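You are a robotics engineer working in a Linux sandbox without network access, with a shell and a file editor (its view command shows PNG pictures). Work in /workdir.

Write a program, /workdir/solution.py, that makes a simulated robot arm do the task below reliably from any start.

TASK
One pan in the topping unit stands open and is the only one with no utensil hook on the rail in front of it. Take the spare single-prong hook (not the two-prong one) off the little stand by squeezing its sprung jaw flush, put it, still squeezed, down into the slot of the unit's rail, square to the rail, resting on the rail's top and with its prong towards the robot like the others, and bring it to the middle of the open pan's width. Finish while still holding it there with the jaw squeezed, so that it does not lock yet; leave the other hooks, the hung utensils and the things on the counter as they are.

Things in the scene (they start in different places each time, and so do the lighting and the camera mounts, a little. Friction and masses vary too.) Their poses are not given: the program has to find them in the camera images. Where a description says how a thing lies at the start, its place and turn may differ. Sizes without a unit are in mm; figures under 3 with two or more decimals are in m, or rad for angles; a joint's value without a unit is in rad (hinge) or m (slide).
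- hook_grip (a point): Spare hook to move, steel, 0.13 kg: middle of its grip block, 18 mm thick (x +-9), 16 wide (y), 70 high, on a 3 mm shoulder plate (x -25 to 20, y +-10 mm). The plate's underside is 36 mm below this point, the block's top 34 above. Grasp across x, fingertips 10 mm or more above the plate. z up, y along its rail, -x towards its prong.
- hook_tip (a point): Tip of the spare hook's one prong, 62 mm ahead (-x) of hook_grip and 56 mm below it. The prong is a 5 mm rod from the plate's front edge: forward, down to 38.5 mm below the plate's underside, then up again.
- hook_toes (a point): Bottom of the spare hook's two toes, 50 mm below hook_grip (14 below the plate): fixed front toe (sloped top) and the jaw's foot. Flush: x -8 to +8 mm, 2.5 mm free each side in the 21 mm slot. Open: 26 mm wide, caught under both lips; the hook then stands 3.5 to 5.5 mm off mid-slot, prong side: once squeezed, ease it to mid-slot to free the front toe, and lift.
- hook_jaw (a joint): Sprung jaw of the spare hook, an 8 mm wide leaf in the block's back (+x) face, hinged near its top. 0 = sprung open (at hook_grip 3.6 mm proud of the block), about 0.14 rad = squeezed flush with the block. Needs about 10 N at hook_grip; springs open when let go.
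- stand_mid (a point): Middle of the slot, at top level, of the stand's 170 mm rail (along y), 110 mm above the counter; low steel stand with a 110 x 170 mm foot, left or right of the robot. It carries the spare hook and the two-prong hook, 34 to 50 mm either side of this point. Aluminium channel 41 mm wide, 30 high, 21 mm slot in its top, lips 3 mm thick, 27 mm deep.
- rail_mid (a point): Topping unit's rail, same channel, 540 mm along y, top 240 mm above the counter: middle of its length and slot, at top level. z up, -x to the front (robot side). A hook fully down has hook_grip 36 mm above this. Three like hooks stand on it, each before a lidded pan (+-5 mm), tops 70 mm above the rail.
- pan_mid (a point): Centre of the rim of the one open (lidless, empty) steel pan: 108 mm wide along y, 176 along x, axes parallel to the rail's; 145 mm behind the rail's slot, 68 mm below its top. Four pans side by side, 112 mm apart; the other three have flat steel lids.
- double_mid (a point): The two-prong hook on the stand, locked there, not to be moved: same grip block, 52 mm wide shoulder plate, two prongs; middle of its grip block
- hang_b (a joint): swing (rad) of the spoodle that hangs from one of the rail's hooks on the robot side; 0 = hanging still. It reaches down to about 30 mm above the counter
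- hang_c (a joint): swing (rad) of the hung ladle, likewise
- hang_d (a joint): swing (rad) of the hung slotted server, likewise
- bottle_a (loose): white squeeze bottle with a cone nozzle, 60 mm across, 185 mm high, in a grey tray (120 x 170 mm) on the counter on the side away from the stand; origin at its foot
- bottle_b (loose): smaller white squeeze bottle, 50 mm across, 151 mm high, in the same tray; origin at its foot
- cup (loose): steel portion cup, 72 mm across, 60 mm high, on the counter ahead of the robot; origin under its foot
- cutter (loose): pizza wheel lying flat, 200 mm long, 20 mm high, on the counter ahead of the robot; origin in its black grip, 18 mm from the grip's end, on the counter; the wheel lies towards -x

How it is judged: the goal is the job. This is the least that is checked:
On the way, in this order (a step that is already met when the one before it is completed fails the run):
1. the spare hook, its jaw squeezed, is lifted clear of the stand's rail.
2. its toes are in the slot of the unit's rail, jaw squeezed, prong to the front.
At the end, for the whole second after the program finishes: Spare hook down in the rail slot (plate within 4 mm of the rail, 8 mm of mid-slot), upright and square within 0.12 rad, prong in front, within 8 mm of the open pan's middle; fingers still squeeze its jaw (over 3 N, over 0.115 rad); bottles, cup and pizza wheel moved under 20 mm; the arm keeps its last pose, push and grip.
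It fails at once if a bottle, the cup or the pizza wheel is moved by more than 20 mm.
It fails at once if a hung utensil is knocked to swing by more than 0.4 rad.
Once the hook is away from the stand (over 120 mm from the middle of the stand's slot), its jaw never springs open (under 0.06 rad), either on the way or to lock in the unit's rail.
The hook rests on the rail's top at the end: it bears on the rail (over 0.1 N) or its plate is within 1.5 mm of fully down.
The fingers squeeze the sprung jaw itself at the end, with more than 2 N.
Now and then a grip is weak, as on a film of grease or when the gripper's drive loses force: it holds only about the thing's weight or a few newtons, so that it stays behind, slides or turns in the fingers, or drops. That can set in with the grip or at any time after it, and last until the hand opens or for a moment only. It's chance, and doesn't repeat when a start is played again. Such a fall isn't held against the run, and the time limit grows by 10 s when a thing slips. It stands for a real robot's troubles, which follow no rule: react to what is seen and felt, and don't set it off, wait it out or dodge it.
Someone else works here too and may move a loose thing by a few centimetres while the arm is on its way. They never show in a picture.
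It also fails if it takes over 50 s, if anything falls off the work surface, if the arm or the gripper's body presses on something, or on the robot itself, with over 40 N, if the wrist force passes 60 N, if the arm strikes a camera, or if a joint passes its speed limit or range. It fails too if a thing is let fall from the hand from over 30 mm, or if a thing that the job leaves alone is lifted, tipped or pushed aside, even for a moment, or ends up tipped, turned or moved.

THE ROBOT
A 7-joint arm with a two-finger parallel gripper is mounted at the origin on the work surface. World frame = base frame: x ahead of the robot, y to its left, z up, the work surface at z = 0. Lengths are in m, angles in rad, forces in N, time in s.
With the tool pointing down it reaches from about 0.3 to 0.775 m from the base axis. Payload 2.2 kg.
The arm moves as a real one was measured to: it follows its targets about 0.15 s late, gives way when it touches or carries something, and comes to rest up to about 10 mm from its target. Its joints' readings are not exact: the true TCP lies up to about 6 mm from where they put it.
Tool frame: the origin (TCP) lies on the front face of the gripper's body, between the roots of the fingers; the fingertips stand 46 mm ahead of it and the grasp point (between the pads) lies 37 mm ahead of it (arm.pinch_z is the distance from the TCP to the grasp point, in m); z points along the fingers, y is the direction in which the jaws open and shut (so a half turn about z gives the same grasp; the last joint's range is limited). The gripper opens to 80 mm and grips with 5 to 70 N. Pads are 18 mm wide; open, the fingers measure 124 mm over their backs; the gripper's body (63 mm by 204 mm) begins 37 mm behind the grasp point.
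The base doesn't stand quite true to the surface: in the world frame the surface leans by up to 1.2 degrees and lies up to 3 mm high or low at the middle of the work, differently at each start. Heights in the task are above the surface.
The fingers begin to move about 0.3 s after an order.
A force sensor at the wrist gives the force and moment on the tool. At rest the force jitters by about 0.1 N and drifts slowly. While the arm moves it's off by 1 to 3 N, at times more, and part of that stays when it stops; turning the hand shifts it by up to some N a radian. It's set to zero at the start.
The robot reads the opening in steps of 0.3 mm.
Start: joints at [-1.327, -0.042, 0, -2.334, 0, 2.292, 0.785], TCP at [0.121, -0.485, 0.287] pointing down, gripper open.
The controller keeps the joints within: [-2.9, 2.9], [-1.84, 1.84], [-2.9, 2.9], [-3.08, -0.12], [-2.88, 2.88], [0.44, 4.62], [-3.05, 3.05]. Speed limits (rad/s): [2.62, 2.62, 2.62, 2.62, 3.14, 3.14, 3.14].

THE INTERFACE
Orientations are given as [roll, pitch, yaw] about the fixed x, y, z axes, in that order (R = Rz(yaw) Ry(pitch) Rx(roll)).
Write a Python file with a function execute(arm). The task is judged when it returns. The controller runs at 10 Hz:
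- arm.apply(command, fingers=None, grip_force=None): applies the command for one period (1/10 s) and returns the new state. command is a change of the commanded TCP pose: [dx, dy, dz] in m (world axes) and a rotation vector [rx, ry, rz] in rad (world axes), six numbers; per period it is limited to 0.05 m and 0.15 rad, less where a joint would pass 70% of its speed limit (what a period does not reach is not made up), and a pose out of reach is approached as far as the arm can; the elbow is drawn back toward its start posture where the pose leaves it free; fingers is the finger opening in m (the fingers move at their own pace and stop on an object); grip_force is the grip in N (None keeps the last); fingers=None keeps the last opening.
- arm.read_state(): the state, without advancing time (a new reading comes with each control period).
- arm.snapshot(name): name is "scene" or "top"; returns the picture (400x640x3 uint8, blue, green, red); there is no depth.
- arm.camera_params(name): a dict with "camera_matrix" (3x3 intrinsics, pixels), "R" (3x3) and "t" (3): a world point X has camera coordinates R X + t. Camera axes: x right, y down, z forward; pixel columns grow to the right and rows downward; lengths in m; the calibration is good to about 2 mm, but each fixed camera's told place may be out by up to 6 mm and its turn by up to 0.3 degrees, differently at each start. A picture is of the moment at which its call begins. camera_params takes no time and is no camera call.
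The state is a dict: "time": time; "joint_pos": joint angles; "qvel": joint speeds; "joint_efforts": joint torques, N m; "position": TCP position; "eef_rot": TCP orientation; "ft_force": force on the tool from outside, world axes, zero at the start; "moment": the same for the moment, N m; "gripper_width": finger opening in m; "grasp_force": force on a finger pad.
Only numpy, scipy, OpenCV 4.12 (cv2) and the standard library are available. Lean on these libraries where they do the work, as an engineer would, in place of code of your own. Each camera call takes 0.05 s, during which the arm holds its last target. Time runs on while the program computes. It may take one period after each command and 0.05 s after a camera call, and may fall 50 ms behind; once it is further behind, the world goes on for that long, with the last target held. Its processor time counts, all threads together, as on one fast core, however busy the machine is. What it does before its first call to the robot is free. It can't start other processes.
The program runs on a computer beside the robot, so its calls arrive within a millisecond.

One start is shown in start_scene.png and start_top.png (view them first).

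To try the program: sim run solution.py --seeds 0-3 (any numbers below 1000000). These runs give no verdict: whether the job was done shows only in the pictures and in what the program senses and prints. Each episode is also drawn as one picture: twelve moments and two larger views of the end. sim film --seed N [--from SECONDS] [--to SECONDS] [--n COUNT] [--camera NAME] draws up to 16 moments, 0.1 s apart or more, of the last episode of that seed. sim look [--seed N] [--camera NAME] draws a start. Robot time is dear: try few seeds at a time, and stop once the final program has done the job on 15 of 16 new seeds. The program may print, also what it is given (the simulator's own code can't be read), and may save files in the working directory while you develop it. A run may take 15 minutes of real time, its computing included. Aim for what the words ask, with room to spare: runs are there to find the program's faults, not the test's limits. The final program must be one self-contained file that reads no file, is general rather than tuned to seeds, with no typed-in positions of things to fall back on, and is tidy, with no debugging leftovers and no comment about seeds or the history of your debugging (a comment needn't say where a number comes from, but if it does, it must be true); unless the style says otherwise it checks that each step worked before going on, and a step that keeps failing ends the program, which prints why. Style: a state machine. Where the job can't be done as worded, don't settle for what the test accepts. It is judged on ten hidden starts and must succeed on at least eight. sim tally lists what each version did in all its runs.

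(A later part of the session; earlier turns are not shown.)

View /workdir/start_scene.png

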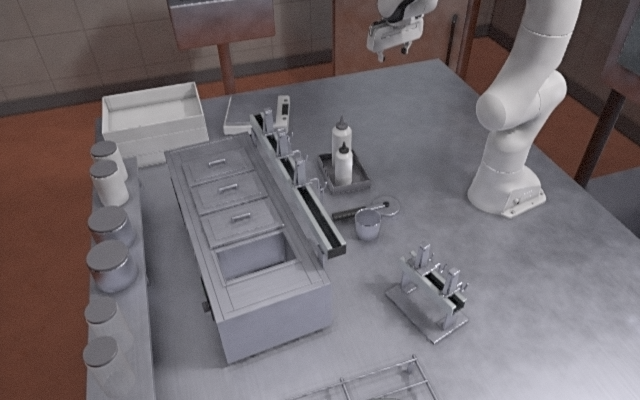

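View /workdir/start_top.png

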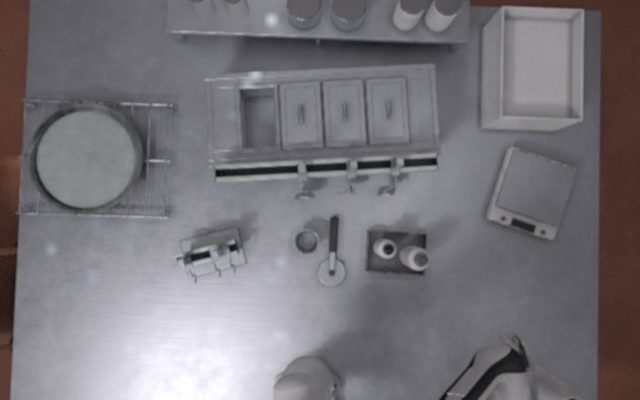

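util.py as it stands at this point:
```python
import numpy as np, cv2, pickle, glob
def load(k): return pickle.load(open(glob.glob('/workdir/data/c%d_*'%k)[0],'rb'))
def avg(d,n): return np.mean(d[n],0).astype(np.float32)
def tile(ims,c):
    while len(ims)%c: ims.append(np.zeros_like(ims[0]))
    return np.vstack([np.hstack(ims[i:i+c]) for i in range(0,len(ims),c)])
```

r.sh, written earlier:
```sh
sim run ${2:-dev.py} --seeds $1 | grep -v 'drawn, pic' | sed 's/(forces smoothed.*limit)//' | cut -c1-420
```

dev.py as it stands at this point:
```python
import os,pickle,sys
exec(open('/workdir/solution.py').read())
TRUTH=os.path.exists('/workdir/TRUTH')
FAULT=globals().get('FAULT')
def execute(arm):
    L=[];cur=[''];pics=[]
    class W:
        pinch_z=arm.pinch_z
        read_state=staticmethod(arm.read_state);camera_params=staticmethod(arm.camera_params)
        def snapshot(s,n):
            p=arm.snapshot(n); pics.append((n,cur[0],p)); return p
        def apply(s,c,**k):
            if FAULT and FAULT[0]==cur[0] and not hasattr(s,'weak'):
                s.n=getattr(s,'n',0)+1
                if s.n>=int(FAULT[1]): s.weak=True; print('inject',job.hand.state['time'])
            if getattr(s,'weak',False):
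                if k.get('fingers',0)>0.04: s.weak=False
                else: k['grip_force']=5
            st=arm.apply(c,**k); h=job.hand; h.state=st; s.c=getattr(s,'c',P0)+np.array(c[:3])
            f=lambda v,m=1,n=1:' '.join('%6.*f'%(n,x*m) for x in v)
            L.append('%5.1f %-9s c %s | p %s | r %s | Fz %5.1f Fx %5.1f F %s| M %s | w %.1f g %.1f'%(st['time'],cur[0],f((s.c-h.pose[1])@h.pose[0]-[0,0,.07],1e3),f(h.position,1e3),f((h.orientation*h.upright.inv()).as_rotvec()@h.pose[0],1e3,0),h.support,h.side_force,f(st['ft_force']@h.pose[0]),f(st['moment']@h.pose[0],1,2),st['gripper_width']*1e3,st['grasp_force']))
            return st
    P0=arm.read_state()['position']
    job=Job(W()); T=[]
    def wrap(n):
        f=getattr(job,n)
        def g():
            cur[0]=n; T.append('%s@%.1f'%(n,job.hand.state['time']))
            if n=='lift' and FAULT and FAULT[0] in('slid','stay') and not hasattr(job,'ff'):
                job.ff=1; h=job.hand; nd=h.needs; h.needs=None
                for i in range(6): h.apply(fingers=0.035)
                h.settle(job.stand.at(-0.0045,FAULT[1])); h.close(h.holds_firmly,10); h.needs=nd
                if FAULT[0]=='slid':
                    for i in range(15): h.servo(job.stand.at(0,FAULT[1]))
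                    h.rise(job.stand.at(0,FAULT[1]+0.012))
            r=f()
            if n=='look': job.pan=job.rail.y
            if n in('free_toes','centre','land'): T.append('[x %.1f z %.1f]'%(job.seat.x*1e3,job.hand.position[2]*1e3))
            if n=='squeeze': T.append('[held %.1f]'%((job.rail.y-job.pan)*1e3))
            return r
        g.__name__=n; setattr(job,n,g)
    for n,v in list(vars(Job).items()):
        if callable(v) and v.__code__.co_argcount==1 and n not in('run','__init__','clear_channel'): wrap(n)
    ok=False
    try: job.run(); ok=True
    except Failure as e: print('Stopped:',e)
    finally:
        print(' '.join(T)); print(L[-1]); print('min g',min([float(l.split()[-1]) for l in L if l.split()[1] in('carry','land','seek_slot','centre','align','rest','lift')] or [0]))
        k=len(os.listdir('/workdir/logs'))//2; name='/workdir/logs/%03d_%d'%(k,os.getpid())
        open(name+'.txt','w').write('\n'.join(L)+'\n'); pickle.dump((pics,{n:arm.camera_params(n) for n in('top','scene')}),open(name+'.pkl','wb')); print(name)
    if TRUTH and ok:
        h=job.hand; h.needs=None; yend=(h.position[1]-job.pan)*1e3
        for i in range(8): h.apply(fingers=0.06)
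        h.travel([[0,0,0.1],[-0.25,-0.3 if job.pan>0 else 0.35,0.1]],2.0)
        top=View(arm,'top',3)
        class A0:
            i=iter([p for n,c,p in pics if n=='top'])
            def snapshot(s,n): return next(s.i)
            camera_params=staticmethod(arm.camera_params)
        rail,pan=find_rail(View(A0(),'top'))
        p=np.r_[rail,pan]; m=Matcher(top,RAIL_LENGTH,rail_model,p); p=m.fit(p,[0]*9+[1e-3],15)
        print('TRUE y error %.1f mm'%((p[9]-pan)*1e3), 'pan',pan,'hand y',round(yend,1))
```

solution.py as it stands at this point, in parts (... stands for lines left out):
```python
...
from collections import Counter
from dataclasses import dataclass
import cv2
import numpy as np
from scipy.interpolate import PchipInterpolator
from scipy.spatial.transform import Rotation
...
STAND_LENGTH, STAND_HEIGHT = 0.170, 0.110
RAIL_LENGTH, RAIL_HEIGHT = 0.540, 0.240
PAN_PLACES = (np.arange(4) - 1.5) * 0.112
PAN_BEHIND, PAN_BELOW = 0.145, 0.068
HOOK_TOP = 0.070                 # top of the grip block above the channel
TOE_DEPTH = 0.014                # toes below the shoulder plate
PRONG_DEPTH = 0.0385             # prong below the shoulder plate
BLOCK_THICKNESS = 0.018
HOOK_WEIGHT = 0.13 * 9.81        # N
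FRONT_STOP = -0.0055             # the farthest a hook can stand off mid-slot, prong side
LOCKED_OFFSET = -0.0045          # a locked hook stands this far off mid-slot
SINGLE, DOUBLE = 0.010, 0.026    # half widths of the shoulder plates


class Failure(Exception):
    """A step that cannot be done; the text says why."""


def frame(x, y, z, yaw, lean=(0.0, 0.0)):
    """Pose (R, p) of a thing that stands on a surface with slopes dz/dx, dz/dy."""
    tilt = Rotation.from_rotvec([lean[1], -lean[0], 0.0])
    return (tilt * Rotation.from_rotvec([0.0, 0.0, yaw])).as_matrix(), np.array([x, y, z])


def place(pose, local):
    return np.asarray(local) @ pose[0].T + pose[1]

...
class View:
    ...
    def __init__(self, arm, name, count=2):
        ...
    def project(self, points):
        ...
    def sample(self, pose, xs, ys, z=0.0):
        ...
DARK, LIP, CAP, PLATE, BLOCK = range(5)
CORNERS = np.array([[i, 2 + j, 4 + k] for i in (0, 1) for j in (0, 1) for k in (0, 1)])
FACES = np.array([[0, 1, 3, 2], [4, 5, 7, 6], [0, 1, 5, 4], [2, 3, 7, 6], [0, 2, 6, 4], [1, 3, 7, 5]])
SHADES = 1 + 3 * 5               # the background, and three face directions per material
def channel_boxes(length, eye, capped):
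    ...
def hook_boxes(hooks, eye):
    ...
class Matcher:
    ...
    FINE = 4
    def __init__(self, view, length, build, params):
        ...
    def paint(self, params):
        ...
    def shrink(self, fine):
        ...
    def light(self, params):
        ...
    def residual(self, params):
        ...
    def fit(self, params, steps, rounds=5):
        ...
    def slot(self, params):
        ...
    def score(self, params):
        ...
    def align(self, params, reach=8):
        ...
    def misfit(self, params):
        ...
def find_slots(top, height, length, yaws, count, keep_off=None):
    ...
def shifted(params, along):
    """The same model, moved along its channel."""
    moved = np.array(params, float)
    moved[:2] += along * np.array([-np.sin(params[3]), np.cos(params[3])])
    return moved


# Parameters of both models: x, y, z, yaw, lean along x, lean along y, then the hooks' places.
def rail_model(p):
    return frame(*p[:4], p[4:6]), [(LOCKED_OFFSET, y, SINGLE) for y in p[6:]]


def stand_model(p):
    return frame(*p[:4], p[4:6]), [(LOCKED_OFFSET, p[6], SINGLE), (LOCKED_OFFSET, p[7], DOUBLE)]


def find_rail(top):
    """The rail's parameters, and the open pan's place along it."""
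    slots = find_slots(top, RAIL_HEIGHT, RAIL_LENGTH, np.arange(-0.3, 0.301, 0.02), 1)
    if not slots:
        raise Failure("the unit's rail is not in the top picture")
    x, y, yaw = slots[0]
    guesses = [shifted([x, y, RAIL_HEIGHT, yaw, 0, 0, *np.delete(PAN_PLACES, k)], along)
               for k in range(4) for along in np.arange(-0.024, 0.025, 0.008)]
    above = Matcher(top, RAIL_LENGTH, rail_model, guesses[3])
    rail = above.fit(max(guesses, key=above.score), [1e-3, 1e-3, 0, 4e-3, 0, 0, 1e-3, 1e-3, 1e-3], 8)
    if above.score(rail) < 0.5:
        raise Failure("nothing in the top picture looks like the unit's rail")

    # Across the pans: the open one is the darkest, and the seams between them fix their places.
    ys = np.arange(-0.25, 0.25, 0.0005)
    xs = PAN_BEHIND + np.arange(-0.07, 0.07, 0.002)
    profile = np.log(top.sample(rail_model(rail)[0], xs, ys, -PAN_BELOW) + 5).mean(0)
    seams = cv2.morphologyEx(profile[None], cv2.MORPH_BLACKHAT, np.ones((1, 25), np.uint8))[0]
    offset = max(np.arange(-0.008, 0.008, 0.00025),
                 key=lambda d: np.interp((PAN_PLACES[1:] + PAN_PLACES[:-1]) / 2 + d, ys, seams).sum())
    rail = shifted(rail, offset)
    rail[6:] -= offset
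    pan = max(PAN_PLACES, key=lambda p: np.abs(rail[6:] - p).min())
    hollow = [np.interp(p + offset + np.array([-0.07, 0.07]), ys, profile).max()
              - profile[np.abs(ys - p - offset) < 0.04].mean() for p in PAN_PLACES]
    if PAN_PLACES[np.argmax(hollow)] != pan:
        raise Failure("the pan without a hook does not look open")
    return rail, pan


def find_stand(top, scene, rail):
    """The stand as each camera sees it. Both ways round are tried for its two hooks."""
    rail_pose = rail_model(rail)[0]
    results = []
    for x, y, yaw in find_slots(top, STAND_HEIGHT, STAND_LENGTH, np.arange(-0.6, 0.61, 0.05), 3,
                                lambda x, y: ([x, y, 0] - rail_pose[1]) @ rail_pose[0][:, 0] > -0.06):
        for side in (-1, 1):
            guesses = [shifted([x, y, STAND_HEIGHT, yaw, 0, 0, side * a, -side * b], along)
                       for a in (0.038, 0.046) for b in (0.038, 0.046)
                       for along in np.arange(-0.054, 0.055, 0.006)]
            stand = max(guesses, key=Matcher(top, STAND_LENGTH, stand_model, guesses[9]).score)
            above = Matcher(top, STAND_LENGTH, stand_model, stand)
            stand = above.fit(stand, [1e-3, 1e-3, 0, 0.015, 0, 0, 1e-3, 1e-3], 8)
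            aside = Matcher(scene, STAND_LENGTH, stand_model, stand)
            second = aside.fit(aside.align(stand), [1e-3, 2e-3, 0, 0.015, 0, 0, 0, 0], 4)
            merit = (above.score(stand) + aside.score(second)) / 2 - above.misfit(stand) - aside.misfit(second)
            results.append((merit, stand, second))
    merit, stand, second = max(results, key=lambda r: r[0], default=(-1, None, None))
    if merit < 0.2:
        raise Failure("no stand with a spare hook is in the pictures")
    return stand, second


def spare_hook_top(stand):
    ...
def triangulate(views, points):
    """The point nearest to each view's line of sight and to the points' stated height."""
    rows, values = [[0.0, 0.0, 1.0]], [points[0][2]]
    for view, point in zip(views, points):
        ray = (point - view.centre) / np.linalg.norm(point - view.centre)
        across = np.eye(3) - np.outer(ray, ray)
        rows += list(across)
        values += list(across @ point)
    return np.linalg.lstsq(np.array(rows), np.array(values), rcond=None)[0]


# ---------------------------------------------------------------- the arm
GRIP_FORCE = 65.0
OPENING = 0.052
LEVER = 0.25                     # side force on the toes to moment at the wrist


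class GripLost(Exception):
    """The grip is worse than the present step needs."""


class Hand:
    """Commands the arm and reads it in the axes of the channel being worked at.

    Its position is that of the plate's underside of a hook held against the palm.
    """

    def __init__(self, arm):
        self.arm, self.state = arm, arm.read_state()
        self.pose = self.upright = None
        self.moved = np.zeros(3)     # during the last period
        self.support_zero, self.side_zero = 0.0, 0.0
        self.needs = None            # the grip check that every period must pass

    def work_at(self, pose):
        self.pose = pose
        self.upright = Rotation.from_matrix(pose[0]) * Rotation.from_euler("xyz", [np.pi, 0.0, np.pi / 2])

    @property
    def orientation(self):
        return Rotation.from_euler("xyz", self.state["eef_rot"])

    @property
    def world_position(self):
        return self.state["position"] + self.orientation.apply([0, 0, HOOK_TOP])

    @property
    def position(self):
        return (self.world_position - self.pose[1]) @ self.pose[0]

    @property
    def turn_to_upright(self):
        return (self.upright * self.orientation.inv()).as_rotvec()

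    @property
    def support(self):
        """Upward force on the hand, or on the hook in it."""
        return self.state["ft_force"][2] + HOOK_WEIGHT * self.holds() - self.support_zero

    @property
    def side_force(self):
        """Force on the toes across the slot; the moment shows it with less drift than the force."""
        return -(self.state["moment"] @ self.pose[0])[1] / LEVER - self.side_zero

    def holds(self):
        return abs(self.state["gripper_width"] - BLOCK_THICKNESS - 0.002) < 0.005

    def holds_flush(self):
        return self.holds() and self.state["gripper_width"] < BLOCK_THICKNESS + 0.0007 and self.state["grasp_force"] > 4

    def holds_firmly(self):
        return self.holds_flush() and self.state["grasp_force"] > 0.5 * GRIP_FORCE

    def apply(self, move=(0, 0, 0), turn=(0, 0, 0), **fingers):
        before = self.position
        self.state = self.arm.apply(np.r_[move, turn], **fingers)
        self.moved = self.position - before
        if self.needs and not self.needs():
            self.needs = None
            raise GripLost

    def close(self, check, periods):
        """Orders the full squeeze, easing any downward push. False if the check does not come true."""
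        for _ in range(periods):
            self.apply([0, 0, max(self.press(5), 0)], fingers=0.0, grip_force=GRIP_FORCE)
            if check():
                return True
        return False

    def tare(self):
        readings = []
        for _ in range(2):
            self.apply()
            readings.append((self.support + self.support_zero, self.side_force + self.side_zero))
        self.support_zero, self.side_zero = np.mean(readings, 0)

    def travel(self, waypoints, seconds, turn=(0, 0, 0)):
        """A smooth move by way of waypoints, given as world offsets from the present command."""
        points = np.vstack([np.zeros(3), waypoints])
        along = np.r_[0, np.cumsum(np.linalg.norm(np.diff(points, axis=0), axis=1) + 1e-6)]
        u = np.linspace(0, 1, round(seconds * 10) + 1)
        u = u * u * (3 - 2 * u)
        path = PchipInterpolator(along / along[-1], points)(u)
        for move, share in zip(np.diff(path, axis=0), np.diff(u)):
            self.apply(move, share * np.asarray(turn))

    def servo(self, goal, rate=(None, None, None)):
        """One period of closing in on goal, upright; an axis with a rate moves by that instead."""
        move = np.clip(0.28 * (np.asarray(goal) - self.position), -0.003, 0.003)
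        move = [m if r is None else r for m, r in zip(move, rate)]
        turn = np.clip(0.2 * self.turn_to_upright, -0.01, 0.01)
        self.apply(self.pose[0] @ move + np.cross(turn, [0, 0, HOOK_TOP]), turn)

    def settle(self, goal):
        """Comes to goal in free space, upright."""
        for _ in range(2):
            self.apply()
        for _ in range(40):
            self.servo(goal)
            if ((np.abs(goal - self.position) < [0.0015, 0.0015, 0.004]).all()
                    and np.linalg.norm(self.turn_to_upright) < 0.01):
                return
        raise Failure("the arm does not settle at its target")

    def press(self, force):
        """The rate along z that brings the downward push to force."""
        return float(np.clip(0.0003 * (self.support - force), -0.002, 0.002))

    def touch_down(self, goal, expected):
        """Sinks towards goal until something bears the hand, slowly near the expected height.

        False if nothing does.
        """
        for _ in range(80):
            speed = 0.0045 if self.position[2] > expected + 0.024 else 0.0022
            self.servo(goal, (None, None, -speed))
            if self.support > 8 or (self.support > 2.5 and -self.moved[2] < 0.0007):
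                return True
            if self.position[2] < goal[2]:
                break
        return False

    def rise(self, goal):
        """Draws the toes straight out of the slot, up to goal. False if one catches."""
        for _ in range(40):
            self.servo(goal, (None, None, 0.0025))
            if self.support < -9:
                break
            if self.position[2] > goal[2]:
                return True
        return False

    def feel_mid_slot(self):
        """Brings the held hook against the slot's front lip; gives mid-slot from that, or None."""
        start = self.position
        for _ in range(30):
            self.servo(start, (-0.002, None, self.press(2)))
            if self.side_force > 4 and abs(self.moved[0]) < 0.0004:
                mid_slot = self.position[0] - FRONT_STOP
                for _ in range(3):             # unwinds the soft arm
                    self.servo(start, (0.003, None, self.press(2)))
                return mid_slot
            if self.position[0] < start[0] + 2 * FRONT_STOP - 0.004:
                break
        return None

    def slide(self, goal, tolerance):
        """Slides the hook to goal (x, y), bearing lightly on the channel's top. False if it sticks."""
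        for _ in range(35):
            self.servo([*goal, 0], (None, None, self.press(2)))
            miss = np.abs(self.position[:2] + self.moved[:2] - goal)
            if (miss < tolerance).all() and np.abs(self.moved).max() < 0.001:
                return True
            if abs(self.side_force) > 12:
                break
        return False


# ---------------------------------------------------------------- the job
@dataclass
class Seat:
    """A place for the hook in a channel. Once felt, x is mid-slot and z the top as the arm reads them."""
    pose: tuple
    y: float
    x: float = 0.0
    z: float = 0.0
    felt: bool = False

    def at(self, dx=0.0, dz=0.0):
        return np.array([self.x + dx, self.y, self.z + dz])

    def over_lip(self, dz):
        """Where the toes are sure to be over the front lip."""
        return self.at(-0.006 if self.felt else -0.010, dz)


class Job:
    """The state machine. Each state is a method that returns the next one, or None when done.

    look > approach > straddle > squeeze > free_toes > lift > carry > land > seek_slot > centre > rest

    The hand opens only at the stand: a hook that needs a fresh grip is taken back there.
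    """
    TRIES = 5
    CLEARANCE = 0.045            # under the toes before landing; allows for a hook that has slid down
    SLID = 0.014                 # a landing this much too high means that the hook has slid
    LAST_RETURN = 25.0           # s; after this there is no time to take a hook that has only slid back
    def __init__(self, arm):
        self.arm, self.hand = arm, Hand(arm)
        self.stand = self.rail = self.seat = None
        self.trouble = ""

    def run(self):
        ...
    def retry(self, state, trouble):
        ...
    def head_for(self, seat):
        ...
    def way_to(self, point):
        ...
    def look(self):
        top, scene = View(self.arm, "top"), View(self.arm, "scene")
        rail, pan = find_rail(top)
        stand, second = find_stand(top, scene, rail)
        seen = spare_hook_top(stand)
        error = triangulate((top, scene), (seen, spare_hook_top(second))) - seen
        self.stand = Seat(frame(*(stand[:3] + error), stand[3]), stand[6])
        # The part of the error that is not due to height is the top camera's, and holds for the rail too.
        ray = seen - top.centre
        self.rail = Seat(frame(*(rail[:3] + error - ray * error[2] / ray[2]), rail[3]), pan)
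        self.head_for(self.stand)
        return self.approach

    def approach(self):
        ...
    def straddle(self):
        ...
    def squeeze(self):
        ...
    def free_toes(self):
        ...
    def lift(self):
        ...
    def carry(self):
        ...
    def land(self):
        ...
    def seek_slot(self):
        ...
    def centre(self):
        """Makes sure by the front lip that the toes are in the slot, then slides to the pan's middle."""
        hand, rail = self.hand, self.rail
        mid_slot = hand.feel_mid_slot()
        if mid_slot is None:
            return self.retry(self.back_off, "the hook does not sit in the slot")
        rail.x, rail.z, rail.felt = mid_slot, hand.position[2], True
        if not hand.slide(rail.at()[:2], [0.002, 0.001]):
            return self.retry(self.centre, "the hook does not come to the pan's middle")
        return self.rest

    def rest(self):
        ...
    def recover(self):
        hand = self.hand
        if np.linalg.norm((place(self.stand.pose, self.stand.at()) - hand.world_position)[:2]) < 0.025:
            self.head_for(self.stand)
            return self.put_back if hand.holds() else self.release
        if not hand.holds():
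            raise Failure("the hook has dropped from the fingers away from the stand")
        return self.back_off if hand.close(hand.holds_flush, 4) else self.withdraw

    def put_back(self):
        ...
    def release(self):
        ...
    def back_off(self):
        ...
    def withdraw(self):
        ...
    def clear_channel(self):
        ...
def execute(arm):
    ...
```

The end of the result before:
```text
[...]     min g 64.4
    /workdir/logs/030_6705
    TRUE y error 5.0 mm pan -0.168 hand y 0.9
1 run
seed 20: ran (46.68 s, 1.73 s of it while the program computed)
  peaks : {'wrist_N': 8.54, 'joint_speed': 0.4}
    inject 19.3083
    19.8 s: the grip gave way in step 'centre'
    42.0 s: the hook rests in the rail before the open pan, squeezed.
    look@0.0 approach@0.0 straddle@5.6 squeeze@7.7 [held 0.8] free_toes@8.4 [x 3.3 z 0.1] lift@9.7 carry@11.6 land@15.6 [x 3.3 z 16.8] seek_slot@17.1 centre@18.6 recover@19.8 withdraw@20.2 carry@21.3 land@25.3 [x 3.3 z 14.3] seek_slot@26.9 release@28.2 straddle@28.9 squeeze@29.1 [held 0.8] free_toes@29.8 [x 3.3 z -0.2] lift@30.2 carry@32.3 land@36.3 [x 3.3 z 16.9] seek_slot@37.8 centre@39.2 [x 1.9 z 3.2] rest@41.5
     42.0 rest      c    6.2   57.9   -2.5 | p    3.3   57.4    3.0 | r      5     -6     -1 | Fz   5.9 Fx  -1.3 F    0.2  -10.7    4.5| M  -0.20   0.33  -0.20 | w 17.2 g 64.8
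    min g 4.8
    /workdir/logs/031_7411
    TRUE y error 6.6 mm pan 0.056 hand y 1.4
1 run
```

```bash
cd /workdir; cat > t6.py <<'E'
import numpy as np,pickle
from util import *
from solution import *
class A:
    def __init__(s,d): s.d=d; s.i=0
    def snapshot(s,n): s.i+=1; return s.d[n][s.i%2]
    def camera_params(s,n): return s.d[n+'_p']
# seed: err at hand y=0, stand x,z felt, rail x,z felt
D={0:(-1.0,-.3,.7,-.8,6.1),1:(3.8,.8,4.6,-2,3.3),2:(.3,0,-1.4,1.1,1.3),4:(-.9,3.8,4.8,5,5.6),5:(-2.7,-2.5,-4.8,-1.4,5.3),6:(2.2,2,7.1,1.2,5.1),7:(4.6,4.4,5.5,3.2,3.9),8:(3.2,-1,3.5,-.4,2.4),9:(2.4,-2.4,5.2,.1,.6),10:(-.1,5.5,6.8,5,4.2),11:(-.3,3.4,-.2,5.1,.2),12:(-.2,-1.9,3.4,2.8,3.6),13:(2.9,1.8,1.3,.2,2.5),14:(3.5,3.9,.9,-.3,3.5),15:(1.2,4.9,3.2,2.3,-.6),16:(1.7,3.8,11.8,4.5,4.8),17:(.5,5.4,6.6,4.9,5.7),18:(-1.5,-.5,2.5,.3,6.7),19:(3.0,.9,2.1,.6,3),20:(5.0,3.3,0,2.3,3),21:(.5,-2,.5,-2.6,2.4),22:(4.5,6.9,1.4,5.7,3),23:(.1,1.7,7.6,1.6,6.3)}
X=[]
for k,v in D.items():
    a=A(load(k)); top,sc=View(a,'top'),View(a,'scene'); rail,pan=find_rail(top); st,s2=find_stand(top,sc,rail)
    h=spare_hook_top(st); e=triangulate((top,sc),(h,spare_hook_top(s2)))-h; r=place(rail_model(rail)[0],[0,pan,0])
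    m=Matcher(sc,STAND_LENGTH,stand_model,s2); s3=m.fit(s2,[1e-3,2e-3,0,0.015,0,0,2e-3,2e-3],12)
    kk=h[1]/np.hypot(*h[:2])*np.cos(st[3])-h[0]/np.hypot(*h[:2])*np.sin(st[3])-(r[1]/np.hypot(*r[:2])*np.cos(rail[3])-r[0]/np.hypot(*r[:2])*np.sin(rail[3]))
    X.append((*v,kk,st[3]-rail[3],np.sign(st[6]),e[2]*1e3,np.sign(h[1]))); print(k,np.round(X[-1],2))
X=np.array(X); y=X[:,0]; K=X[:,5]; o=np.ones(len(y))
for n,F in dict(c=[o],k=[K],ck=[o,K],kx=[o,K,K*(X[:,1]-2)],kz=[o,K,K*(X[:,2]-3)],kdz=[o,K,K*(X[:,2]-X[:,4])],kez=[o,K,K*X[:,8]],yaw=[o,K,X[:,6]],side=[o,K,X[:,7]],dx=[o,K,K*(X[:,1]-X[:,3])]).items():
    F=np.array(F).T; c=np.linalg.lstsq(F,y,rcond=None)[0]; r=y-F@c; sd=np.sqrt(r@r/(len(y)-len(c))); print(n,c.round(2),(sd*np.sqrt(np.diag(np.linalg.inv(F.T@F)))).round(2),round(sd,2),np.abs(r).max().round(1))
E
python3 t6.py
```

```text
0 [-1.   -0.3   0.7  -0.8   6.1  -0.9   0.33 -1.    0.41 -1.  ]
1 [ 3.8   0.8   4.6  -2.    3.3   0.82 -0.08 -1.    0.14  1.  ]
2 [ 0.3   0.   -1.4   1.1   1.3  -0.6   0.14 -1.   -1.84 -1.  ]
4 [-0.9   3.8   4.8   5.    5.6  -0.73  0.19 -1.    3.57 -1.  ]
5 [-2.7  -2.5  -4.8  -1.4   5.3  -0.86 -0.06 -1.    1.   -1.  ]
6 [ 2.2   2.    7.1   1.2   5.1   0.74 -0.11 -1.    1.13  1.  ]
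7 [ 4.6   4.4   5.5   3.2   3.9   0.85 -0.24 -1.    0.41  1.  ]
8 [ 3.2  -1.    3.5  -0.4   2.4  -0.78  0.07 -1.    0.6  -1.  ]
9 [ 2.4  -2.4   5.2   0.1   0.6  -0.95  0.22 -1.    0.97 -1.  ]
10 [-0.1   5.5   6.8   5.    4.2   0.47 -0.08 -1.    0.72  1.  ]
11 [-0.3   3.4  -0.2   5.1   0.2  -0.62 -0.08  1.    0.32 -1.  ]
12 [-0.2  -1.9   3.4   2.8   3.6  -1.21  0.33 -1.    0.93 -1.  ]
13 [ 2.9   1.8   1.3   0.2   2.5   0.5  -0.06 -1.    3.71  1.  ]
14 [ 3.5   3.9   0.9  -0.3   3.5   0.75 -0.27  1.   -1.93  1.  ]
15 [ 1.2   4.9   3.2   2.3  -0.6   0.74 -0.08 -1.   -0.93  1.  ]
16 [ 1.7   3.8  11.8   4.5   4.8  -1.    0.31  1.   -3.73 -1.  ]
17 [ 0.5   5.4   6.6   4.9   5.7   0.64 -0.11  1.    1.68  1.  ]
18 [-1.5  -0.5   2.5   0.3   6.7  -0.64 -0.15 -1.   -1.77 -1.  ]
19 [ 3.    0.9   2.1   0.6   3.    0.41  0.29 -1.    1.26  1.  ]
20 [ 5.    3.3   0.    2.3   3.    0.58 -0.2  -1.   -2.07  1.  ]
21 [ 0.5  -2.    0.5  -2.6   2.4   0.51 -0.13  1.    2.93  1.  ]
22 [ 4.5   6.9   1.4   5.7   3.    1.18 -0.28  1.   -1.02  1.  ]
23 [ 0.1   1.7   7.6   1.6   6.3  -0.72  0.07  1.   -0.04 -1.  ]
c [1.42] [0.45] 2.15 4.1
k [1.6] [0.61] 2.26 4.5
ck [1.48 1.69] [0.36 0.46] 1.72 3.0
kx [1.41 1.7  0.06] [0.43 0.47 0.18] 1.76 3.0
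kz [ 1.49  1.83 -0.3 ] [0.31 0.41 0.11] 1.5 3.0
kdz [ 1.59  1.63 -0.36] [0.28 0.36 0.09] 1.32 2.6
kez [ 1.49  1.69 -0.05] [0.37 0.47 0.28] 1.76 3.0
yaw [1.5  2.11 2.3 ] [0.36 0.68 2.69] 1.73 3.2
side [ 1.44  1.7  -0.12] [0.4  0.48 0.4 ] 1.76 3.0
dx [1.17 1.72 0.28] [0.47 0.46 0.28] 1.72 3.2
```

```bash
cd /workdir; python3 - <<'E'
import pickle,numpy as np
F=pickle.load(open('fits.pkl','rb')); P=(np.arange(4)-1.5)*.112
e=np.array([y-P[np.abs(P-y).argmin()] for v in F.values() for y in v[0][6:]])*1e3; print(e.mean(),e.std(),e.min(),e.max())
s=open('solution.py').read()
def R(a,b):
    global s
    assert s.count(a)==1,a
    s=s.replace(a,b)
R('''LEVER = 0.25 ''','''SHORTFALL = 0.002                # the hand stands about this much nearer the base than the joints say
LEVER = 0.25 ''')
R('''        return self.state["position"] + self.orientation.apply([0, 0, HOOK_TOP])''','''        tcp = self.state["position"]
        outward = np.r_[tcp[:2], 0.0] / np.linalg.norm(tcp[:2])
        return tcp - SHORTFALL * outward + self.orientation.apply([0, 0, HOOK_TOP])''')
R('''        self.trouble = ""
''','''        self.parallax = 0.0      # shift of the spare hook along the stand, as seen from the top, per unit of height
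        self.trouble = ""
''')
R('''        self.head_for(self.stand)
        return self.approach''','''        self.parallax = ray @ self.stand.pose[0][:, 1] / ray[2]
        self.head_for(self.stand)
        return self.approach''')
R('''        rail.x, rail.z, rail.felt = mid_slot''','''        if not rail.felt:        # the felt heights show the counter's lean, and so where the hook really stood
            rail.y -= self.parallax * np.clip(self.stand.z - hand.position[2], -0.008, 0.008)
        rail.x, rail.z, rail.felt = mid_slot''')
R('''def frame(x, y, z, yaw, lean=(0.0, 0.0)):
    """Pose (R, p) of a thing that stands on a surface with slopes dz/dx, dz/dy."""
    tilt = Rotation.from_rotvec([lean[1], -lean[0], 0.0])
    return (tilt * Rotation.from_rotvec([0.0, 0.0, yaw])).as_matrix(), np.array([x, y, z])''','''def frame(x, y, z, yaw):
    """Pose (R, p) of an upright thing."""
    return Rotation.from_rotvec([0.0, 0.0, yaw]).as_matrix(), np.array([x, y, z])''')
s=s.replace("frame(*p[:4], p[4:6])","frame(*p[:4])").replace("in p[6:]","in p[4:]").replace("p[6], SINGLE","p[4], SINGLE").replace("p[7], DOUBLE","p[5], DOUBLE")
s=s.replace("rail[6:]","rail[4:]").replace("stand[6]","stand[4]").replace("yaw, 0, 0, ","yaw, ").replace("4e-3, 0, 0, ","4e-3, ").replace("0.015, 0, 0, ","0.015, ")
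R("x, y, z, yaw, lean along x, lean along y, then the hooks' places.","x, y, z, yaw, then the hooks' places (on the stand the spare one's first).")
open('solution.py','w').write(s)
d=open('dev.py').read()
d=d.replace("[0]*9+[1e-3]","[0]*7+[1e-3]").replace("p[9]","p[7]")
open('dev.py','w').write(d)
E
sh r.sh 100-107 | grep -v -e 'min g 6' -e logs/ -e ' rest      c'; sed -n 1,300p solution.py
```

```text
0.008013553694280922 3.425166409861725 -7.531227167626282 6.269869968442449
seed 100: ran (26.6 s, 1.65 s of it while the program computed)
  peaks : {'wrist_N': 8.95, 'joint_speed': 0.48}
    21.9 s: the hook rests in the rail before the open pan, squeezed.
    look@0.0 approach@0.0 straddle@5.5 squeeze@7.4 [held 0.8] free_toes@8.1 [x 3.9 z 5.9] lift@10.1 carry@12.1 land@16.1 [x 3.9 z 15.5] seek_slot@17.7 centre@19.3 [x 2.9 z 1.9] rest@21.5
    min g 71.8
    TRUE y error 2.3 mm pan 0.056 hand y 1.9
seed 101: ran (26.67 s, 1.72 s of it while the program computed)
  peaks : {'wrist_N': 7.23, 'joint_speed': 0.4}
    22.0 s: the hook rests in the rail before the open pan, squeezed.
    look@0.0 approach@0.0 straddle@5.7 squeeze@7.8 [held -0.6] free_toes@8.5 [x -5.4 z 0.1] lift@10.2 carry@12.0 land@16.0 [x -5.4 z 16.9] seek_slot@17.5 centre@19.2 [x -3.7 z 3.3] rest@21.5
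    TRUE y error 3.9 mm pan 0.056 hand y 0.1
seed 102: ran (27.24 s, 1.79 s of it while the program computed)
  peaks : {'wrist_N': 7.86, 'joint_speed': 0.33}
    22.5 s: the hook rests in the rail before the open pan, squeezed.
    look@0.0 approach@0.0 straddle@5.6 squeeze@7.7 [held -0.5] free_toes@8.4 [x -5.0 z 0.6] lift@10.5 carry@12.5 land@16.6 [x -5.0 z 16.3] seek_slot@18.2 centre@19.8 [x -3.9 z 2.7] rest@22.0
    TRUE y error 1.1 mm pan 0.168 hand y 0.6
seed 103: ran (27.96 s, 1.71 s of it while the program computed)
  peaks : {'wrist_N': 7.17, 'joint_speed': 0.37}
    23.2 s: the hook rests in the rail before the open pan, squeezed.
    look@0.0 approach@0.0 straddle@5.5 squeeze@7.7 [held 0.1] free_toes@8.4 [x -2.0 z -2.7] lift@11.3 carry@13.4 land@17.3 [x -2.0 z 15.2] seek_slot@18.9 centre@20.4 [x -1.8 z 1.6] rest@22.7
    TRUE y error 2.1 mm pan 0.168 hand y -0.1
seed 104: ran (26.62 s, 1.88 s of it while the program computed)
  peaks : {'wrist_N': 5.97, 'joint_speed': 0.39}
    21.9 s: the hook rests in the rail before the open pan, squeezed.
    look@0.0 approach@0.0 straddle@5.8 squeeze@7.8 [held -0.0] free_toes@8.5 [x -0.4 z -0.6] lift@10.0 carry@11.9 land@15.9 [x -0.4 z 14.7] seek_slot@17.5 centre@19.3 [x 4.0 z 1.1] rest@21.4
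    TRUE y error 1.0 mm pan -0.168 hand y 0.5
seed 105: ran (26.1 s, 1.75 s of it while the program computed)
  peaks : {'wrist_N': 7.87, 'joint_speed': 0.38}
    21.4 s: the hook rests in the rail before the open pan, squeezed.
    look@0.0 approach@0.0 straddle@5.5 squeeze@7.5 [held -0.9] free_toes@8.2 [x -5.8 z 1.9] lift@10.1 carry@11.8 land@15.8 [x -5.8 z 19.9] seek_slot@17.2 centre@18.8 [x -5.3 z 6.2] rest@20.8
    TRUE y error 0.8 mm pan -0.168 hand y -0.1
seed 106: ran (26.82 s, 1.77 s of it while the program computed)
  peaks : {'wrist_N': 6.08, 'joint_speed': 0.33}
    22.1 s: the hook rests in the rail before the open pan, squeezed.
    look@0.0 approach@0.0 straddle@5.6 squeeze@7.7 [held 0.0] free_toes@8.4 [x -0.5 z -1.5] lift@10.2 carry@12.2 land@16.4 [x -0.5 z 18.6] seek_slot@17.8 centre@19.5 [x 1.0 z 5.0] rest@21.7
    TRUE y error 3.3 mm pan 0.168 hand y 2.0
seed 107: ran (26.33 s, 1.78 s of it while the program computed)
  peaks : {'wrist_N': 8.68, 'joint_speed': 0.47}
    21.6 s: the hook rests in the rail before the open pan, squeezed.
    look@0.0 approach@0.0 straddle@5.6 squeeze@7.6 [held 0.5] free_toes@8.3 [x 0.6 z 2.8] lift@9.9 carry@11.7 land@15.7 [x 0.6 z 15.4] seek_slot@17.3 centre@18.9 [x 1.4 z 1.7] rest@21.1
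    TRUE y error 4.2 mm pan 0.056 hand y 0.9
8 run
"""Moves the spare hook from its stand into the unit's rail, in front of the open pan.

The cameras find the stand, the rail and the pan. The last millimetres across
the slots and in height are found by touch.

Axes of a channel (stand or rail): x across the slot, away from the robot;
y along the slot; z up; origin in the middle of the slot at top level.
"""
from collections import Counter
from dataclasses import dataclass

import cv2
import numpy as np
from scipy.interpolate import PchipInterpolator
from scipy.spatial.transform import Rotation

cv2.setNumThreads(1)

# ---------------------------------------------------------------- given sizes (m)
STAND_LENGTH, STAND_HEIGHT = 0.170, 0.110
RAIL_LENGTH, RAIL_HEIGHT = 0.540, 0.240
PAN_PLACES = (np.arange(4) - 1.5) * 0.112
PAN_BEHIND, PAN_BELOW = 0.145, 0.068
HOOK_TOP = 0.070                 # top of the grip block above the channel
TOE_DEPTH = 0.014                # toes below the shoulder plate
PRONG_DEPTH = 0.0385             # prong below the shoulder plate
BLOCK_THICKNESS = 0.018
HOOK_WEIGHT = 0.13 * 9.81        # N
FRONT_STOP = -0.0055             # the farthest a hook can stand off mid-slot, prong side
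LOCKED_OFFSET = -0.0045          # a locked hook stands this far off mid-slot
SINGLE, DOUBLE = 0.010, 0.026    # half widths of the shoulder plates


class Failure(Exception):
    """A step that cannot be done; the text says why."""


def frame(x, y, z, yaw):
    """Pose (R, p) of an upright thing."""
    return Rotation.from_rotvec([0.0, 0.0, yaw]).as_matrix(), np.array([x, y, z])


def place(pose, local):
    return np.asarray(local) @ pose[0].T + pose[1]


# ---------------------------------------------------------------- pictures
class View:
    """A grey picture together with its camera."""

    def __init__(self, arm, name, count=2):
        pictures, params = [arm.snapshot(name) for _ in range(count)], arm.camera_params(name)
        self.grey = np.mean([cv2.cvtColor(p, cv2.COLOR_BGR2GRAY) for p in pictures], 0, dtype=np.float32)
        self.K, self.R, self.t = (np.array(params[k], float) for k in ("camera_matrix", "R", "t"))
        self.centre = -self.R.T @ self.t
        level = cv2.medianBlur(self.grey.astype(np.uint8), 25)
        self.dark = np.clip((0.75 - self.grey / np.maximum(level, 1)) / 0.4, 0, 1).astype(np.float32)

    def project(self, points):
        q = (points - self.centre) @ (self.K @ self.R).T
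        return q[..., :2] / q[..., 2:]

    def sample(self, pose, xs, ys, z=0.0):
        """The picture on a grid (rows xs, columns ys) in a level plane of a pose."""
        grid = np.stack(np.broadcast_arrays(xs[:, None], ys[None], z), -1)
        uv = self.project(place(pose, grid)).astype(np.float32)
        return cv2.remap(self.grey, uv, None, cv2.INTER_LINEAR, borderMode=cv2.BORDER_REPLICATE)


# A model is a list of boxes (x0, x1, y0, y1, z0, z1, material) in painting order.
DARK, LIP, CAP, PLATE, BLOCK = range(5)
CORNERS = np.array([[i, 2 + j, 4 + k] for i in (0, 1) for j in (0, 1) for k in (0, 1)])
FACES = np.array([[0, 1, 3, 2], [4, 5, 7, 6], [0, 1, 5, 4], [2, 3, 7, 6], [0, 2, 6, 4], [1, 3, 7, 5]])
SHADES = 1 + 3 * 5               # the background, and three face directions per material


def channel_boxes(length, eye, capped):
    h = length / 2
    boxes = [(-0.0175, 0.0175, -h, h, -0.030, -0.027, DARK),
             (-0.018, -0.0175, -h, h, -0.027, -0.003, DARK), (0.0175, 0.018, -h, h, -0.027, -0.003, DARK)]
    near = np.copysign(1.0, eye[0])
    caps = [(-0.0205, 0.0205, *sorted((s * h, s * (h + 0.003))), -0.030, 0.0, CAP) for s in (-1, 1)] * capped
    boxes += [c for c in caps if eye[1] * c[2] < c[2] ** 2]
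    for s in (-near, near):
        if s * eye[0] > 0.0205:
            boxes.append((*sorted((s * 0.018, s * 0.0205)), -h, h, -0.030, -0.003, LIP))
        boxes.append((*sorted((s * 0.0105, s * 0.0205)), -h, h, -0.003, 0.0, LIP))
    return boxes + [c for c in caps if eye[1] * c[2] >= c[2] ** 2]


def hook_boxes(hooks, eye):
    """Hooks (x, y, half width of the plate) that stand on a channel, the farthest first."""
    boxes = []
    for x, y, half in sorted(hooks, key=lambda h: -abs(h[1] - eye[1])):
        boxes += [(x - 0.025, x + 0.020, y - half, y + half, 0.0, 0.003, PLATE),
                  (x - 0.009, x + 0.009, y - 0.008, y + 0.008, 0.003, 0.070, BLOCK)]
    return boxes


class Matcher:
    """Fits a channel with hooks to one view by painting it and comparing.

    build(params) gives (pose, hooks). The brightness of each kind of face is
    fitted too, so the lighting does not matter.
    """
    FINE = 4

    def __init__(self, view, length, build, params):
        self.view, self.length, self.build = view, length, build
        h = length / 2 + 0.035
        bounds = np.array([-0.04, 0.035, -h, h, -0.035, 0.075])[CORNERS]
        uv = view.project(place(build(params)[0], bounds))
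        self.low = np.maximum(uv.min(0).astype(int) - 3, 0)
        high = uv.max(0).astype(int) + 4
        window = np.s_[self.low[1]:high[1], self.low[0]:high[0]]
        self.seen, self.dark = view.grey[window], view.dark[window]

    def paint(self, params):
        pose, hooks = self.build(params)
        eye = (self.view.centre - pose[1]) @ pose[0]
        boxes = np.array(channel_boxes(self.length, eye, self.length == RAIL_LENGTH) + hook_boxes(hooks, eye))
        uv = self.view.project(place(pose, boxes[:, CORNERS]))
        uv = np.round(((uv - self.low + 0.5) * self.FINE - 0.5) * 16).astype(np.int32)
        quads = np.ascontiguousarray(uv[:, FACES])
        facing = (np.repeat(eye, 2) - boxes[:, :6]) * np.tile([-1, 1], 3) > 0
        labels = np.zeros(np.multiply(self.seen.shape, self.FINE), np.uint8)
        for b, f in zip(*np.nonzero(facing)):
            shade = 1 if boxes[b, 6] == DARK else 1 + 3 * int(boxes[b, 6]) + int(f) // 2
            cv2.fillConvexPoly(labels, quads[b, f], shade, cv2.LINE_8, 4)
        return labels

    def shrink(self, fine):
        small = cv2.resize(fine, self.seen.shape[::-1], interpolation=cv2.INTER_AREA)
        return cv2.GaussianBlur(small.astype(np.float32), (5, 5), 0.7)

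    def light(self, params):
        """Chooses the pixels to compare and the brightness of each kind of face."""
        labels = self.paint(params)
        cover = np.stack([self.shrink(cv2.compare(labels, s, cv2.CMP_EQ)) for s in range(SHADES)], -1) / 255
        self.mask = cover[..., 0] < 0.8
        cover, seen = cover[self.mask], self.seen[self.mask]
        prior = np.percentile(seen, 60) if seen.size else 0.0
        shades = prior + np.linalg.solve(cover.T @ cover + np.eye(SHADES), cover.T @ (seen - prior))
        self.table = np.zeros(256, np.uint8)
        self.table[:SHADES] = np.clip(shades, 0, 255)
        self.contrast = max(prior - shades[1], 10.0)
        self.weight = (1 - cover[:, 0]) / self.contrast

    def residual(self, params):
        picture = self.shrink(cv2.LUT(self.paint(params), self.table))
        return (picture - self.seen)[self.mask] * self.weight

    def fit(self, params, steps, rounds=5):
        """Robust Gauss-Newton; steps are about half a pixel each, 0 holds a parameter."""
        params, steps = np.array(params, float), np.diag(steps)[np.nonzero(steps)]
        for _ in range(rounds):
            self.light(params)
            r = self.residual(params)
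            J = np.stack([self.residual(params + s) - self.residual(params - s) for s in steps], 1) / 2
            w = 1 / (1 + (r / 0.25) ** 2)
            move = -np.linalg.solve((J.T * w) @ J + 0.01 * np.eye(len(steps)), (J.T * w) @ r)
            params += np.clip(1.3 * move, -3, 3) @ steps
            if np.abs(move).max() < 0.15:
                break
        return params

    def slot(self, params):
        return self.shrink(cv2.compare(self.paint(params), 1, cv2.CMP_EQ))

    def score(self, params):
        """Correlation between where the slot should show and where the picture is dark."""
        slot = self.slot(params)
        return float((slot * self.dark).sum() / (np.linalg.norm(slot) * np.linalg.norm(self.dark) + 1e-6))

    def align(self, params, reach=8):
        """Moves the model level, by up to reach pixels, to where it best covers the dark."""
        padded = cv2.copyMakeBorder(self.dark, *[reach] * 4, cv2.BORDER_CONSTANT)
        shift = np.subtract(cv2.minMaxLoc(cv2.matchTemplate(padded, self.slot(params), cv2.TM_CCORR))[3], reach)
        uv = self.view.project(params[:3] + 0.001 * np.array([[0, 0, 0], [1, 0, 0], [0, 1, 0]]))
        moved = np.array(params, float)
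        moved[:2] += 0.001 * np.linalg.solve((uv[1:] - uv[0]).T, shift)
        return moved

    def misfit(self, params):
        """Mean robust difference between model and picture, in units of the slot's contrast."""
        self.light(params)
        return float(np.minimum(np.abs(self.residual(params)), 0.5).mean()) if self.mask.any() else 0.5


def find_slots(top, height, length, yaws, count, keep_off=None):
    """The best places (x, y, yaw) for a dark slot between two bright lips at this height."""
    cell = 0.0025
    xs, ys = np.arange(-0.35, 0.35, cell), np.arange(-0.55, 0.55, cell)
    found = []
    for yaw in yaws:
        pose = frame(0.5, 0.0, height, yaw)
        image = np.log(top.sample(pose, xs, ys) + 5)
        floor = cv2.dilate(image, np.ones((5, 1), np.uint8))
        ridge = np.minimum(np.roll(image, 6, 0), np.roll(image, -6, 0)) - floor
        ridge = cv2.blur(np.maximum(ridge, 0), (int(length / cell), 3))
        peaks = np.argwhere((ridge == cv2.dilate(ridge, np.ones((15, 61), np.uint8))) & (ridge > 0.05))
        found += [(ridge[i, j], *place(pose, [xs[i], ys[j], 0])[:2], yaw) for i, j in peaks]
    best = []
    for _, x, y, yaw in sorted(found, reverse=True):
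        if all(np.hypot(x - b[0], y - b[1]) > 0.08 for b in best) and not (keep_off and keep_off(x, y)):
            best.append((x, y, yaw))
    return best[:count]


def shifted(params, along):
    """The same model, moved along its channel."""
    moved = np.array(params, float)
    moved[:2] += along * np.array([-np.sin(params[3]), np.cos(params[3])])
    return moved


# Parameters of both models: x, y, z, yaw, then the hooks' places (on the stand the spare one's first).
def rail_model(p):
    return frame(*p[:4]), [(LOCKED_OFFSET, y, SINGLE) for y in p[4:]]


def stand_model(p):
    return frame(*p[:4]), [(LOCKED_OFFSET, p[4], SINGLE), (LOCKED_OFFSET, p[5], DOUBLE)]


def find_rail(top):
    """The rail's parameters, and the open pan's place along it."""
    slots = find_slots(top, RAIL_HEIGHT, RAIL_LENGTH, np.arange(-0.3, 0.301, 0.02), 1)
    if not slots:
        raise Failure("the unit's rail is not in the top picture")
    x, y, yaw = slots[0]
    guesses = [shifted([x, y, RAIL_HEIGHT, yaw, *np.delete(PAN_PLACES, k)], along)
               for k in range(4) for along in np.arange(-0.024, 0.025, 0.008)]
    above = Matcher(top, RAIL_LENGTH, rail_model, guesses[3])
    rail = above.fit(max(guesses, key=above.score), [1e-3, 1e-3, 0, 4e-3, 1e-3, 1e-3, 1e-3], 8)
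    if above.score(rail) < 0.5:
        raise Failure("nothing in the top picture looks like the unit's rail")

    # Across the pans: the open one is the darkest, and the seams between them fix their places.
    ys = np.arange(-0.25, 0.25, 0.0005)
    xs = PAN_BEHIND + np.arange(-0.07, 0.07, 0.002)
    profile = np.log(top.sample(rail_model(rail)[0], xs, ys, -PAN_BELOW) + 5).mean(0)
    seams = cv2.morphologyEx(profile[None], cv2.MORPH_BLACKHAT, np.ones((1, 25), np.uint8))[0]
    offset = max(np.arange(-0.008, 0.008, 0.00025),
                 key=lambda d: np.interp((PAN_PLACES[1:] + PAN_PLACES[:-1]) / 2 + d, ys, seams).sum())
    rail = shifted(rail, offset)
    rail[4:] -= offset
    pan = max(PAN_PLACES, key=lambda p: np.abs(rail[4:] - p).min())
    hollow = [np.interp(p + offset + np.array([-0.07, 0.07]), ys, profile).max()
              - profile[np.abs(ys - p - offset) < 0.04].mean() for p in PAN_PLACES]
    if PAN_PLACES[np.argmax(hollow)] != pan:
        raise Failure("the pan without a hook does not look open")
    return rail, pan


def find_stand(top, scene, rail):
    """The stand as each camera sees it. Both ways round are tried for its two hooks."""
    rail_pose = rail_model(rail)[0]
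    results = []
    for x, y, yaw in find_slots(top, STAND_HEIGHT, STAND_LENGTH, np.arange(-0.6, 0.61, 0.05), 3,
                                lambda x, y: ([x, y, 0] - rail_pose[1]) @ rail_pose[0][:, 0] > -0.06):
        for side in (-1, 1):
            guesses = [shifted([x, y, STAND_HEIGHT, yaw, side * a, -side * b], along)
                       for a in (0.038, 0.046) for b in (0.038, 0.046)
                       for along in np.arange(-0.054, 0.055, 0.006)]
            stand = max(guesses, key=Matcher(top, STAND_LENGTH, stand_model, guesses[9]).score)
            above = Matcher(top, STAND_LENGTH, stand_model, stand)
            stand = above.fit(stand, [1e-3, 1e-3, 0, 0.015, 1e-3, 1e-3], 8)
            aside = Matcher(scene, STAND_LENGTH, stand_model, stand)
            second = aside.fit(aside.align(stand), [1e-3, 2e-3, 0, 0.015, 0, 0], 4)
            merit = (above.score(stand) + aside.score(second)) / 2 - above.misfit(stand) - aside.misfit(second)
            results.append((merit, stand, second))
    merit, stand, second = max(results, key=lambda r: r[0], default=(-1, None, None))
    if merit < 0.2:
        raise Failure("no stand with a spare hook is in the pictures")
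    return stand, second


def spare_hook_top(stand):
    return place(stand_model(stand)[0], [LOCKED_OFFSET, stand[4], HOOK_TOP])


def triangulate(views, points):
    """The point nearest to each view's line of sight and to the points' stated height."""
    rows, values = [[0.0, 0.0, 1.0]], [points[0][2]]
    for view, point in zip(views, points):
        ray = (point - view.centre) / np.linalg.norm(point - view.centre)
        across = np.eye(3) - np.outer(ray, ray)
        rows += list(across)
        values += list(across @ point)
    return np.linalg.lstsq(np.array(rows), np.array(values), rcond=None)[0]


# ---------------------------------------------------------------- the arm
GRIP_FORCE = 65.0
OPENING = 0.052
SHORTFALL = 0.002                # the hand stands about this much nearer the base than the joints say
LEVER = 0.25                     # side force on the toes to moment at the wrist
```

```bash
cd /workdir; python3 - <<'E'
s=open('solution.py').read()
def R(a,b):
    global s
    assert s.count(a)==1,a
    s=s.replace(a,b)
R('''LEVER = 0.25 ''','''DRIFT = 0.0015                   # on average the hook ends this much farther along the rail than aimed
LEVER = 0.25 ''')
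R("rail[3]), pan)","rail[3]), pan - DRIFT)")
R("BLOCK_THICKNESS + 0.0007","BLOCK_THICKNESS + 0.0004")
R('''    def sample(self''','''    def shows(self, point):
        uv = self.project(np.asarray(point))
        return bool((uv > 0).all() and (uv < self.grey.shape[::-1]).all())

    def sample(self''')
R('''    rail_pose = rail_model(rail)[0]
    results = []
    for x, y, yaw in find_slots(top, STAND_HEIGHT, STAND_LENGTH, np.arange(-0.6, 0.61, 0.05), 3,
                                lambda x, y: ([x, y, 0] - rail_pose[1]) @ rail_pose[0][:, 0] > -0.06):
''','''    axes, origin = rail_model(rail)[0]

    def possible(x, y):
        point = np.array([x, y, STAND_HEIGHT])
        return (point - origin) @ axes[:, 0] < -0.06 and top.shows(point) and scene.shows(point)

    results = []
    for x, y, yaw in find_slots(top, STAND_HEIGHT, STAND_LENGTH, np.arange(-0.6, 0.61, 0.05), 4, possible):
''')
R("count, keep_off=None)","count, possible=lambda x, y: True)")
R("and not (keep_off and keep_off(x, y))","and possible(x, y)")
R('''        rail, pan = find_rail(top)
        stand, second = find_stand(top, scene, rail)
''','''        try:
            rail, pan = find_rail(top)
            stand, second = find_stand(top, scene, rail)
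        except Failure as failure:
            return self.retry(self.look, str(failure))
''')
R('''    def __init__(self, arm, name, count=2):
        pictures, params = [arm.snapshot(name) for _ in range(count)]''','''    def __init__(self, arm, name):
        pictures, params = [arm.snapshot(name) for _ in range(2)]''')
R('''def channel_boxes(length, eye, capped):
''','''def channel_boxes(length, eye, capped):
    """Dark lining, walls, lips and end caps of a channel, as seen from eye."""
''')
R("        self.contrast = max(prior - shades[1], 10.0)\n        self.weight = (1 - cover[:, 0]) / self.contrast","        self.weight = (1 - cover[:, 0]) / max(prior - shades[1], 10.0)")
R("self.seen, self.dark = view.grey[window], view.dark[window]\n","self.seen, self.dark = view.grey[window], view.dark[window]\n        self.mask = self.table = self.weight = None\n")
R("steps, rounds=5)","steps, rounds)")
R("fitted too, so the lighting does not matter.","fitted too, to suit the lighting.")
R("given sizes (m)","sizes (m)")
R("# s; after this there is no time to take a hook that has only slid back","# s; later than this, a hook that has only slid is placed as it is")
R("        self.parallax = 0.0      # shift of the spare hook along the stand, as seen from the top, per unit of height","        self.parallax = 0.0      # slope of the top camera's line of sight to the spare hook, along the stand")
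open('solution.py','w').write(s)
d=open('dev.py').read().replace("View(arm,'top',3)","View(arm,'top')").replace("job.pan=job.rail.y","job.pan=job.rail.y+DRIFT")
open('dev.py','w').write(d)
E
cat > t7.py <<'E'
from util import *
from solution import *
F=pickle.load(open('fits.pkl','rb'))
class A:
    def __init__(s,d): s.d=d; s.i=0
    def snapshot(s,n): s.i+=1; return s.d[n][s.i%2]
    def camera_params(s,n): return s.d[n+'_p']
o=[]
for k in range(28):
    a=A(load(k)); top,sc=View(a,'top'),View(a,'scene'); rail,pan=find_rail(top); st,s2=find_stand(top,sc,rail)
    o.append(round(float(np.linalg.norm(spare_hook_top(st)-spare_hook_top(F[k][1][[0,1,2,3,6,7]])))*1e3,1))
print(o)
E
python3 t7.py; for k in 20 101 107; do sh r.sh $k | grep -e seed -e TRUE -e Stop -e ' s:'; done; awk 'length>120' solution.py
```

```text
[0.1, 0.2, 0.0, 0.0, 0.0, 0.0, 0.0, 0.0, 0.0, 0.0, 0.0, 0.0, 0.0, 0.0, 0.0, 0.0, 0.0, 0.0, 0.0, 0.0, 0.0, 0.0, 0.0, 0.0, 0.0, 0.0, 0.0, 0.0]
seed 20: ran (26.25 s, 1.85 s of it while the program computed)
    21.6 s: the hook rests in the rail before the open pan, squeezed.
    TRUE y error 2.9 mm pan 0.056 hand y -0.8
seed 101: ran (28.37 s, 1.88 s of it while the program computed)
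    8.9 s: the grip gave way in step 'free_toes'
    23.7 s: the hook rests in the rail before the open pan, squeezed.
    TRUE y error 2.5 mm pan 0.056 hand y -1.4
seed 107: ran (26.3 s, 1.8 s of it while the program computed)
    21.7 s: the hook rests in the rail before the open pan, squeezed.
    TRUE y error 2.4 mm pan 0.056 hand y -0.7
```

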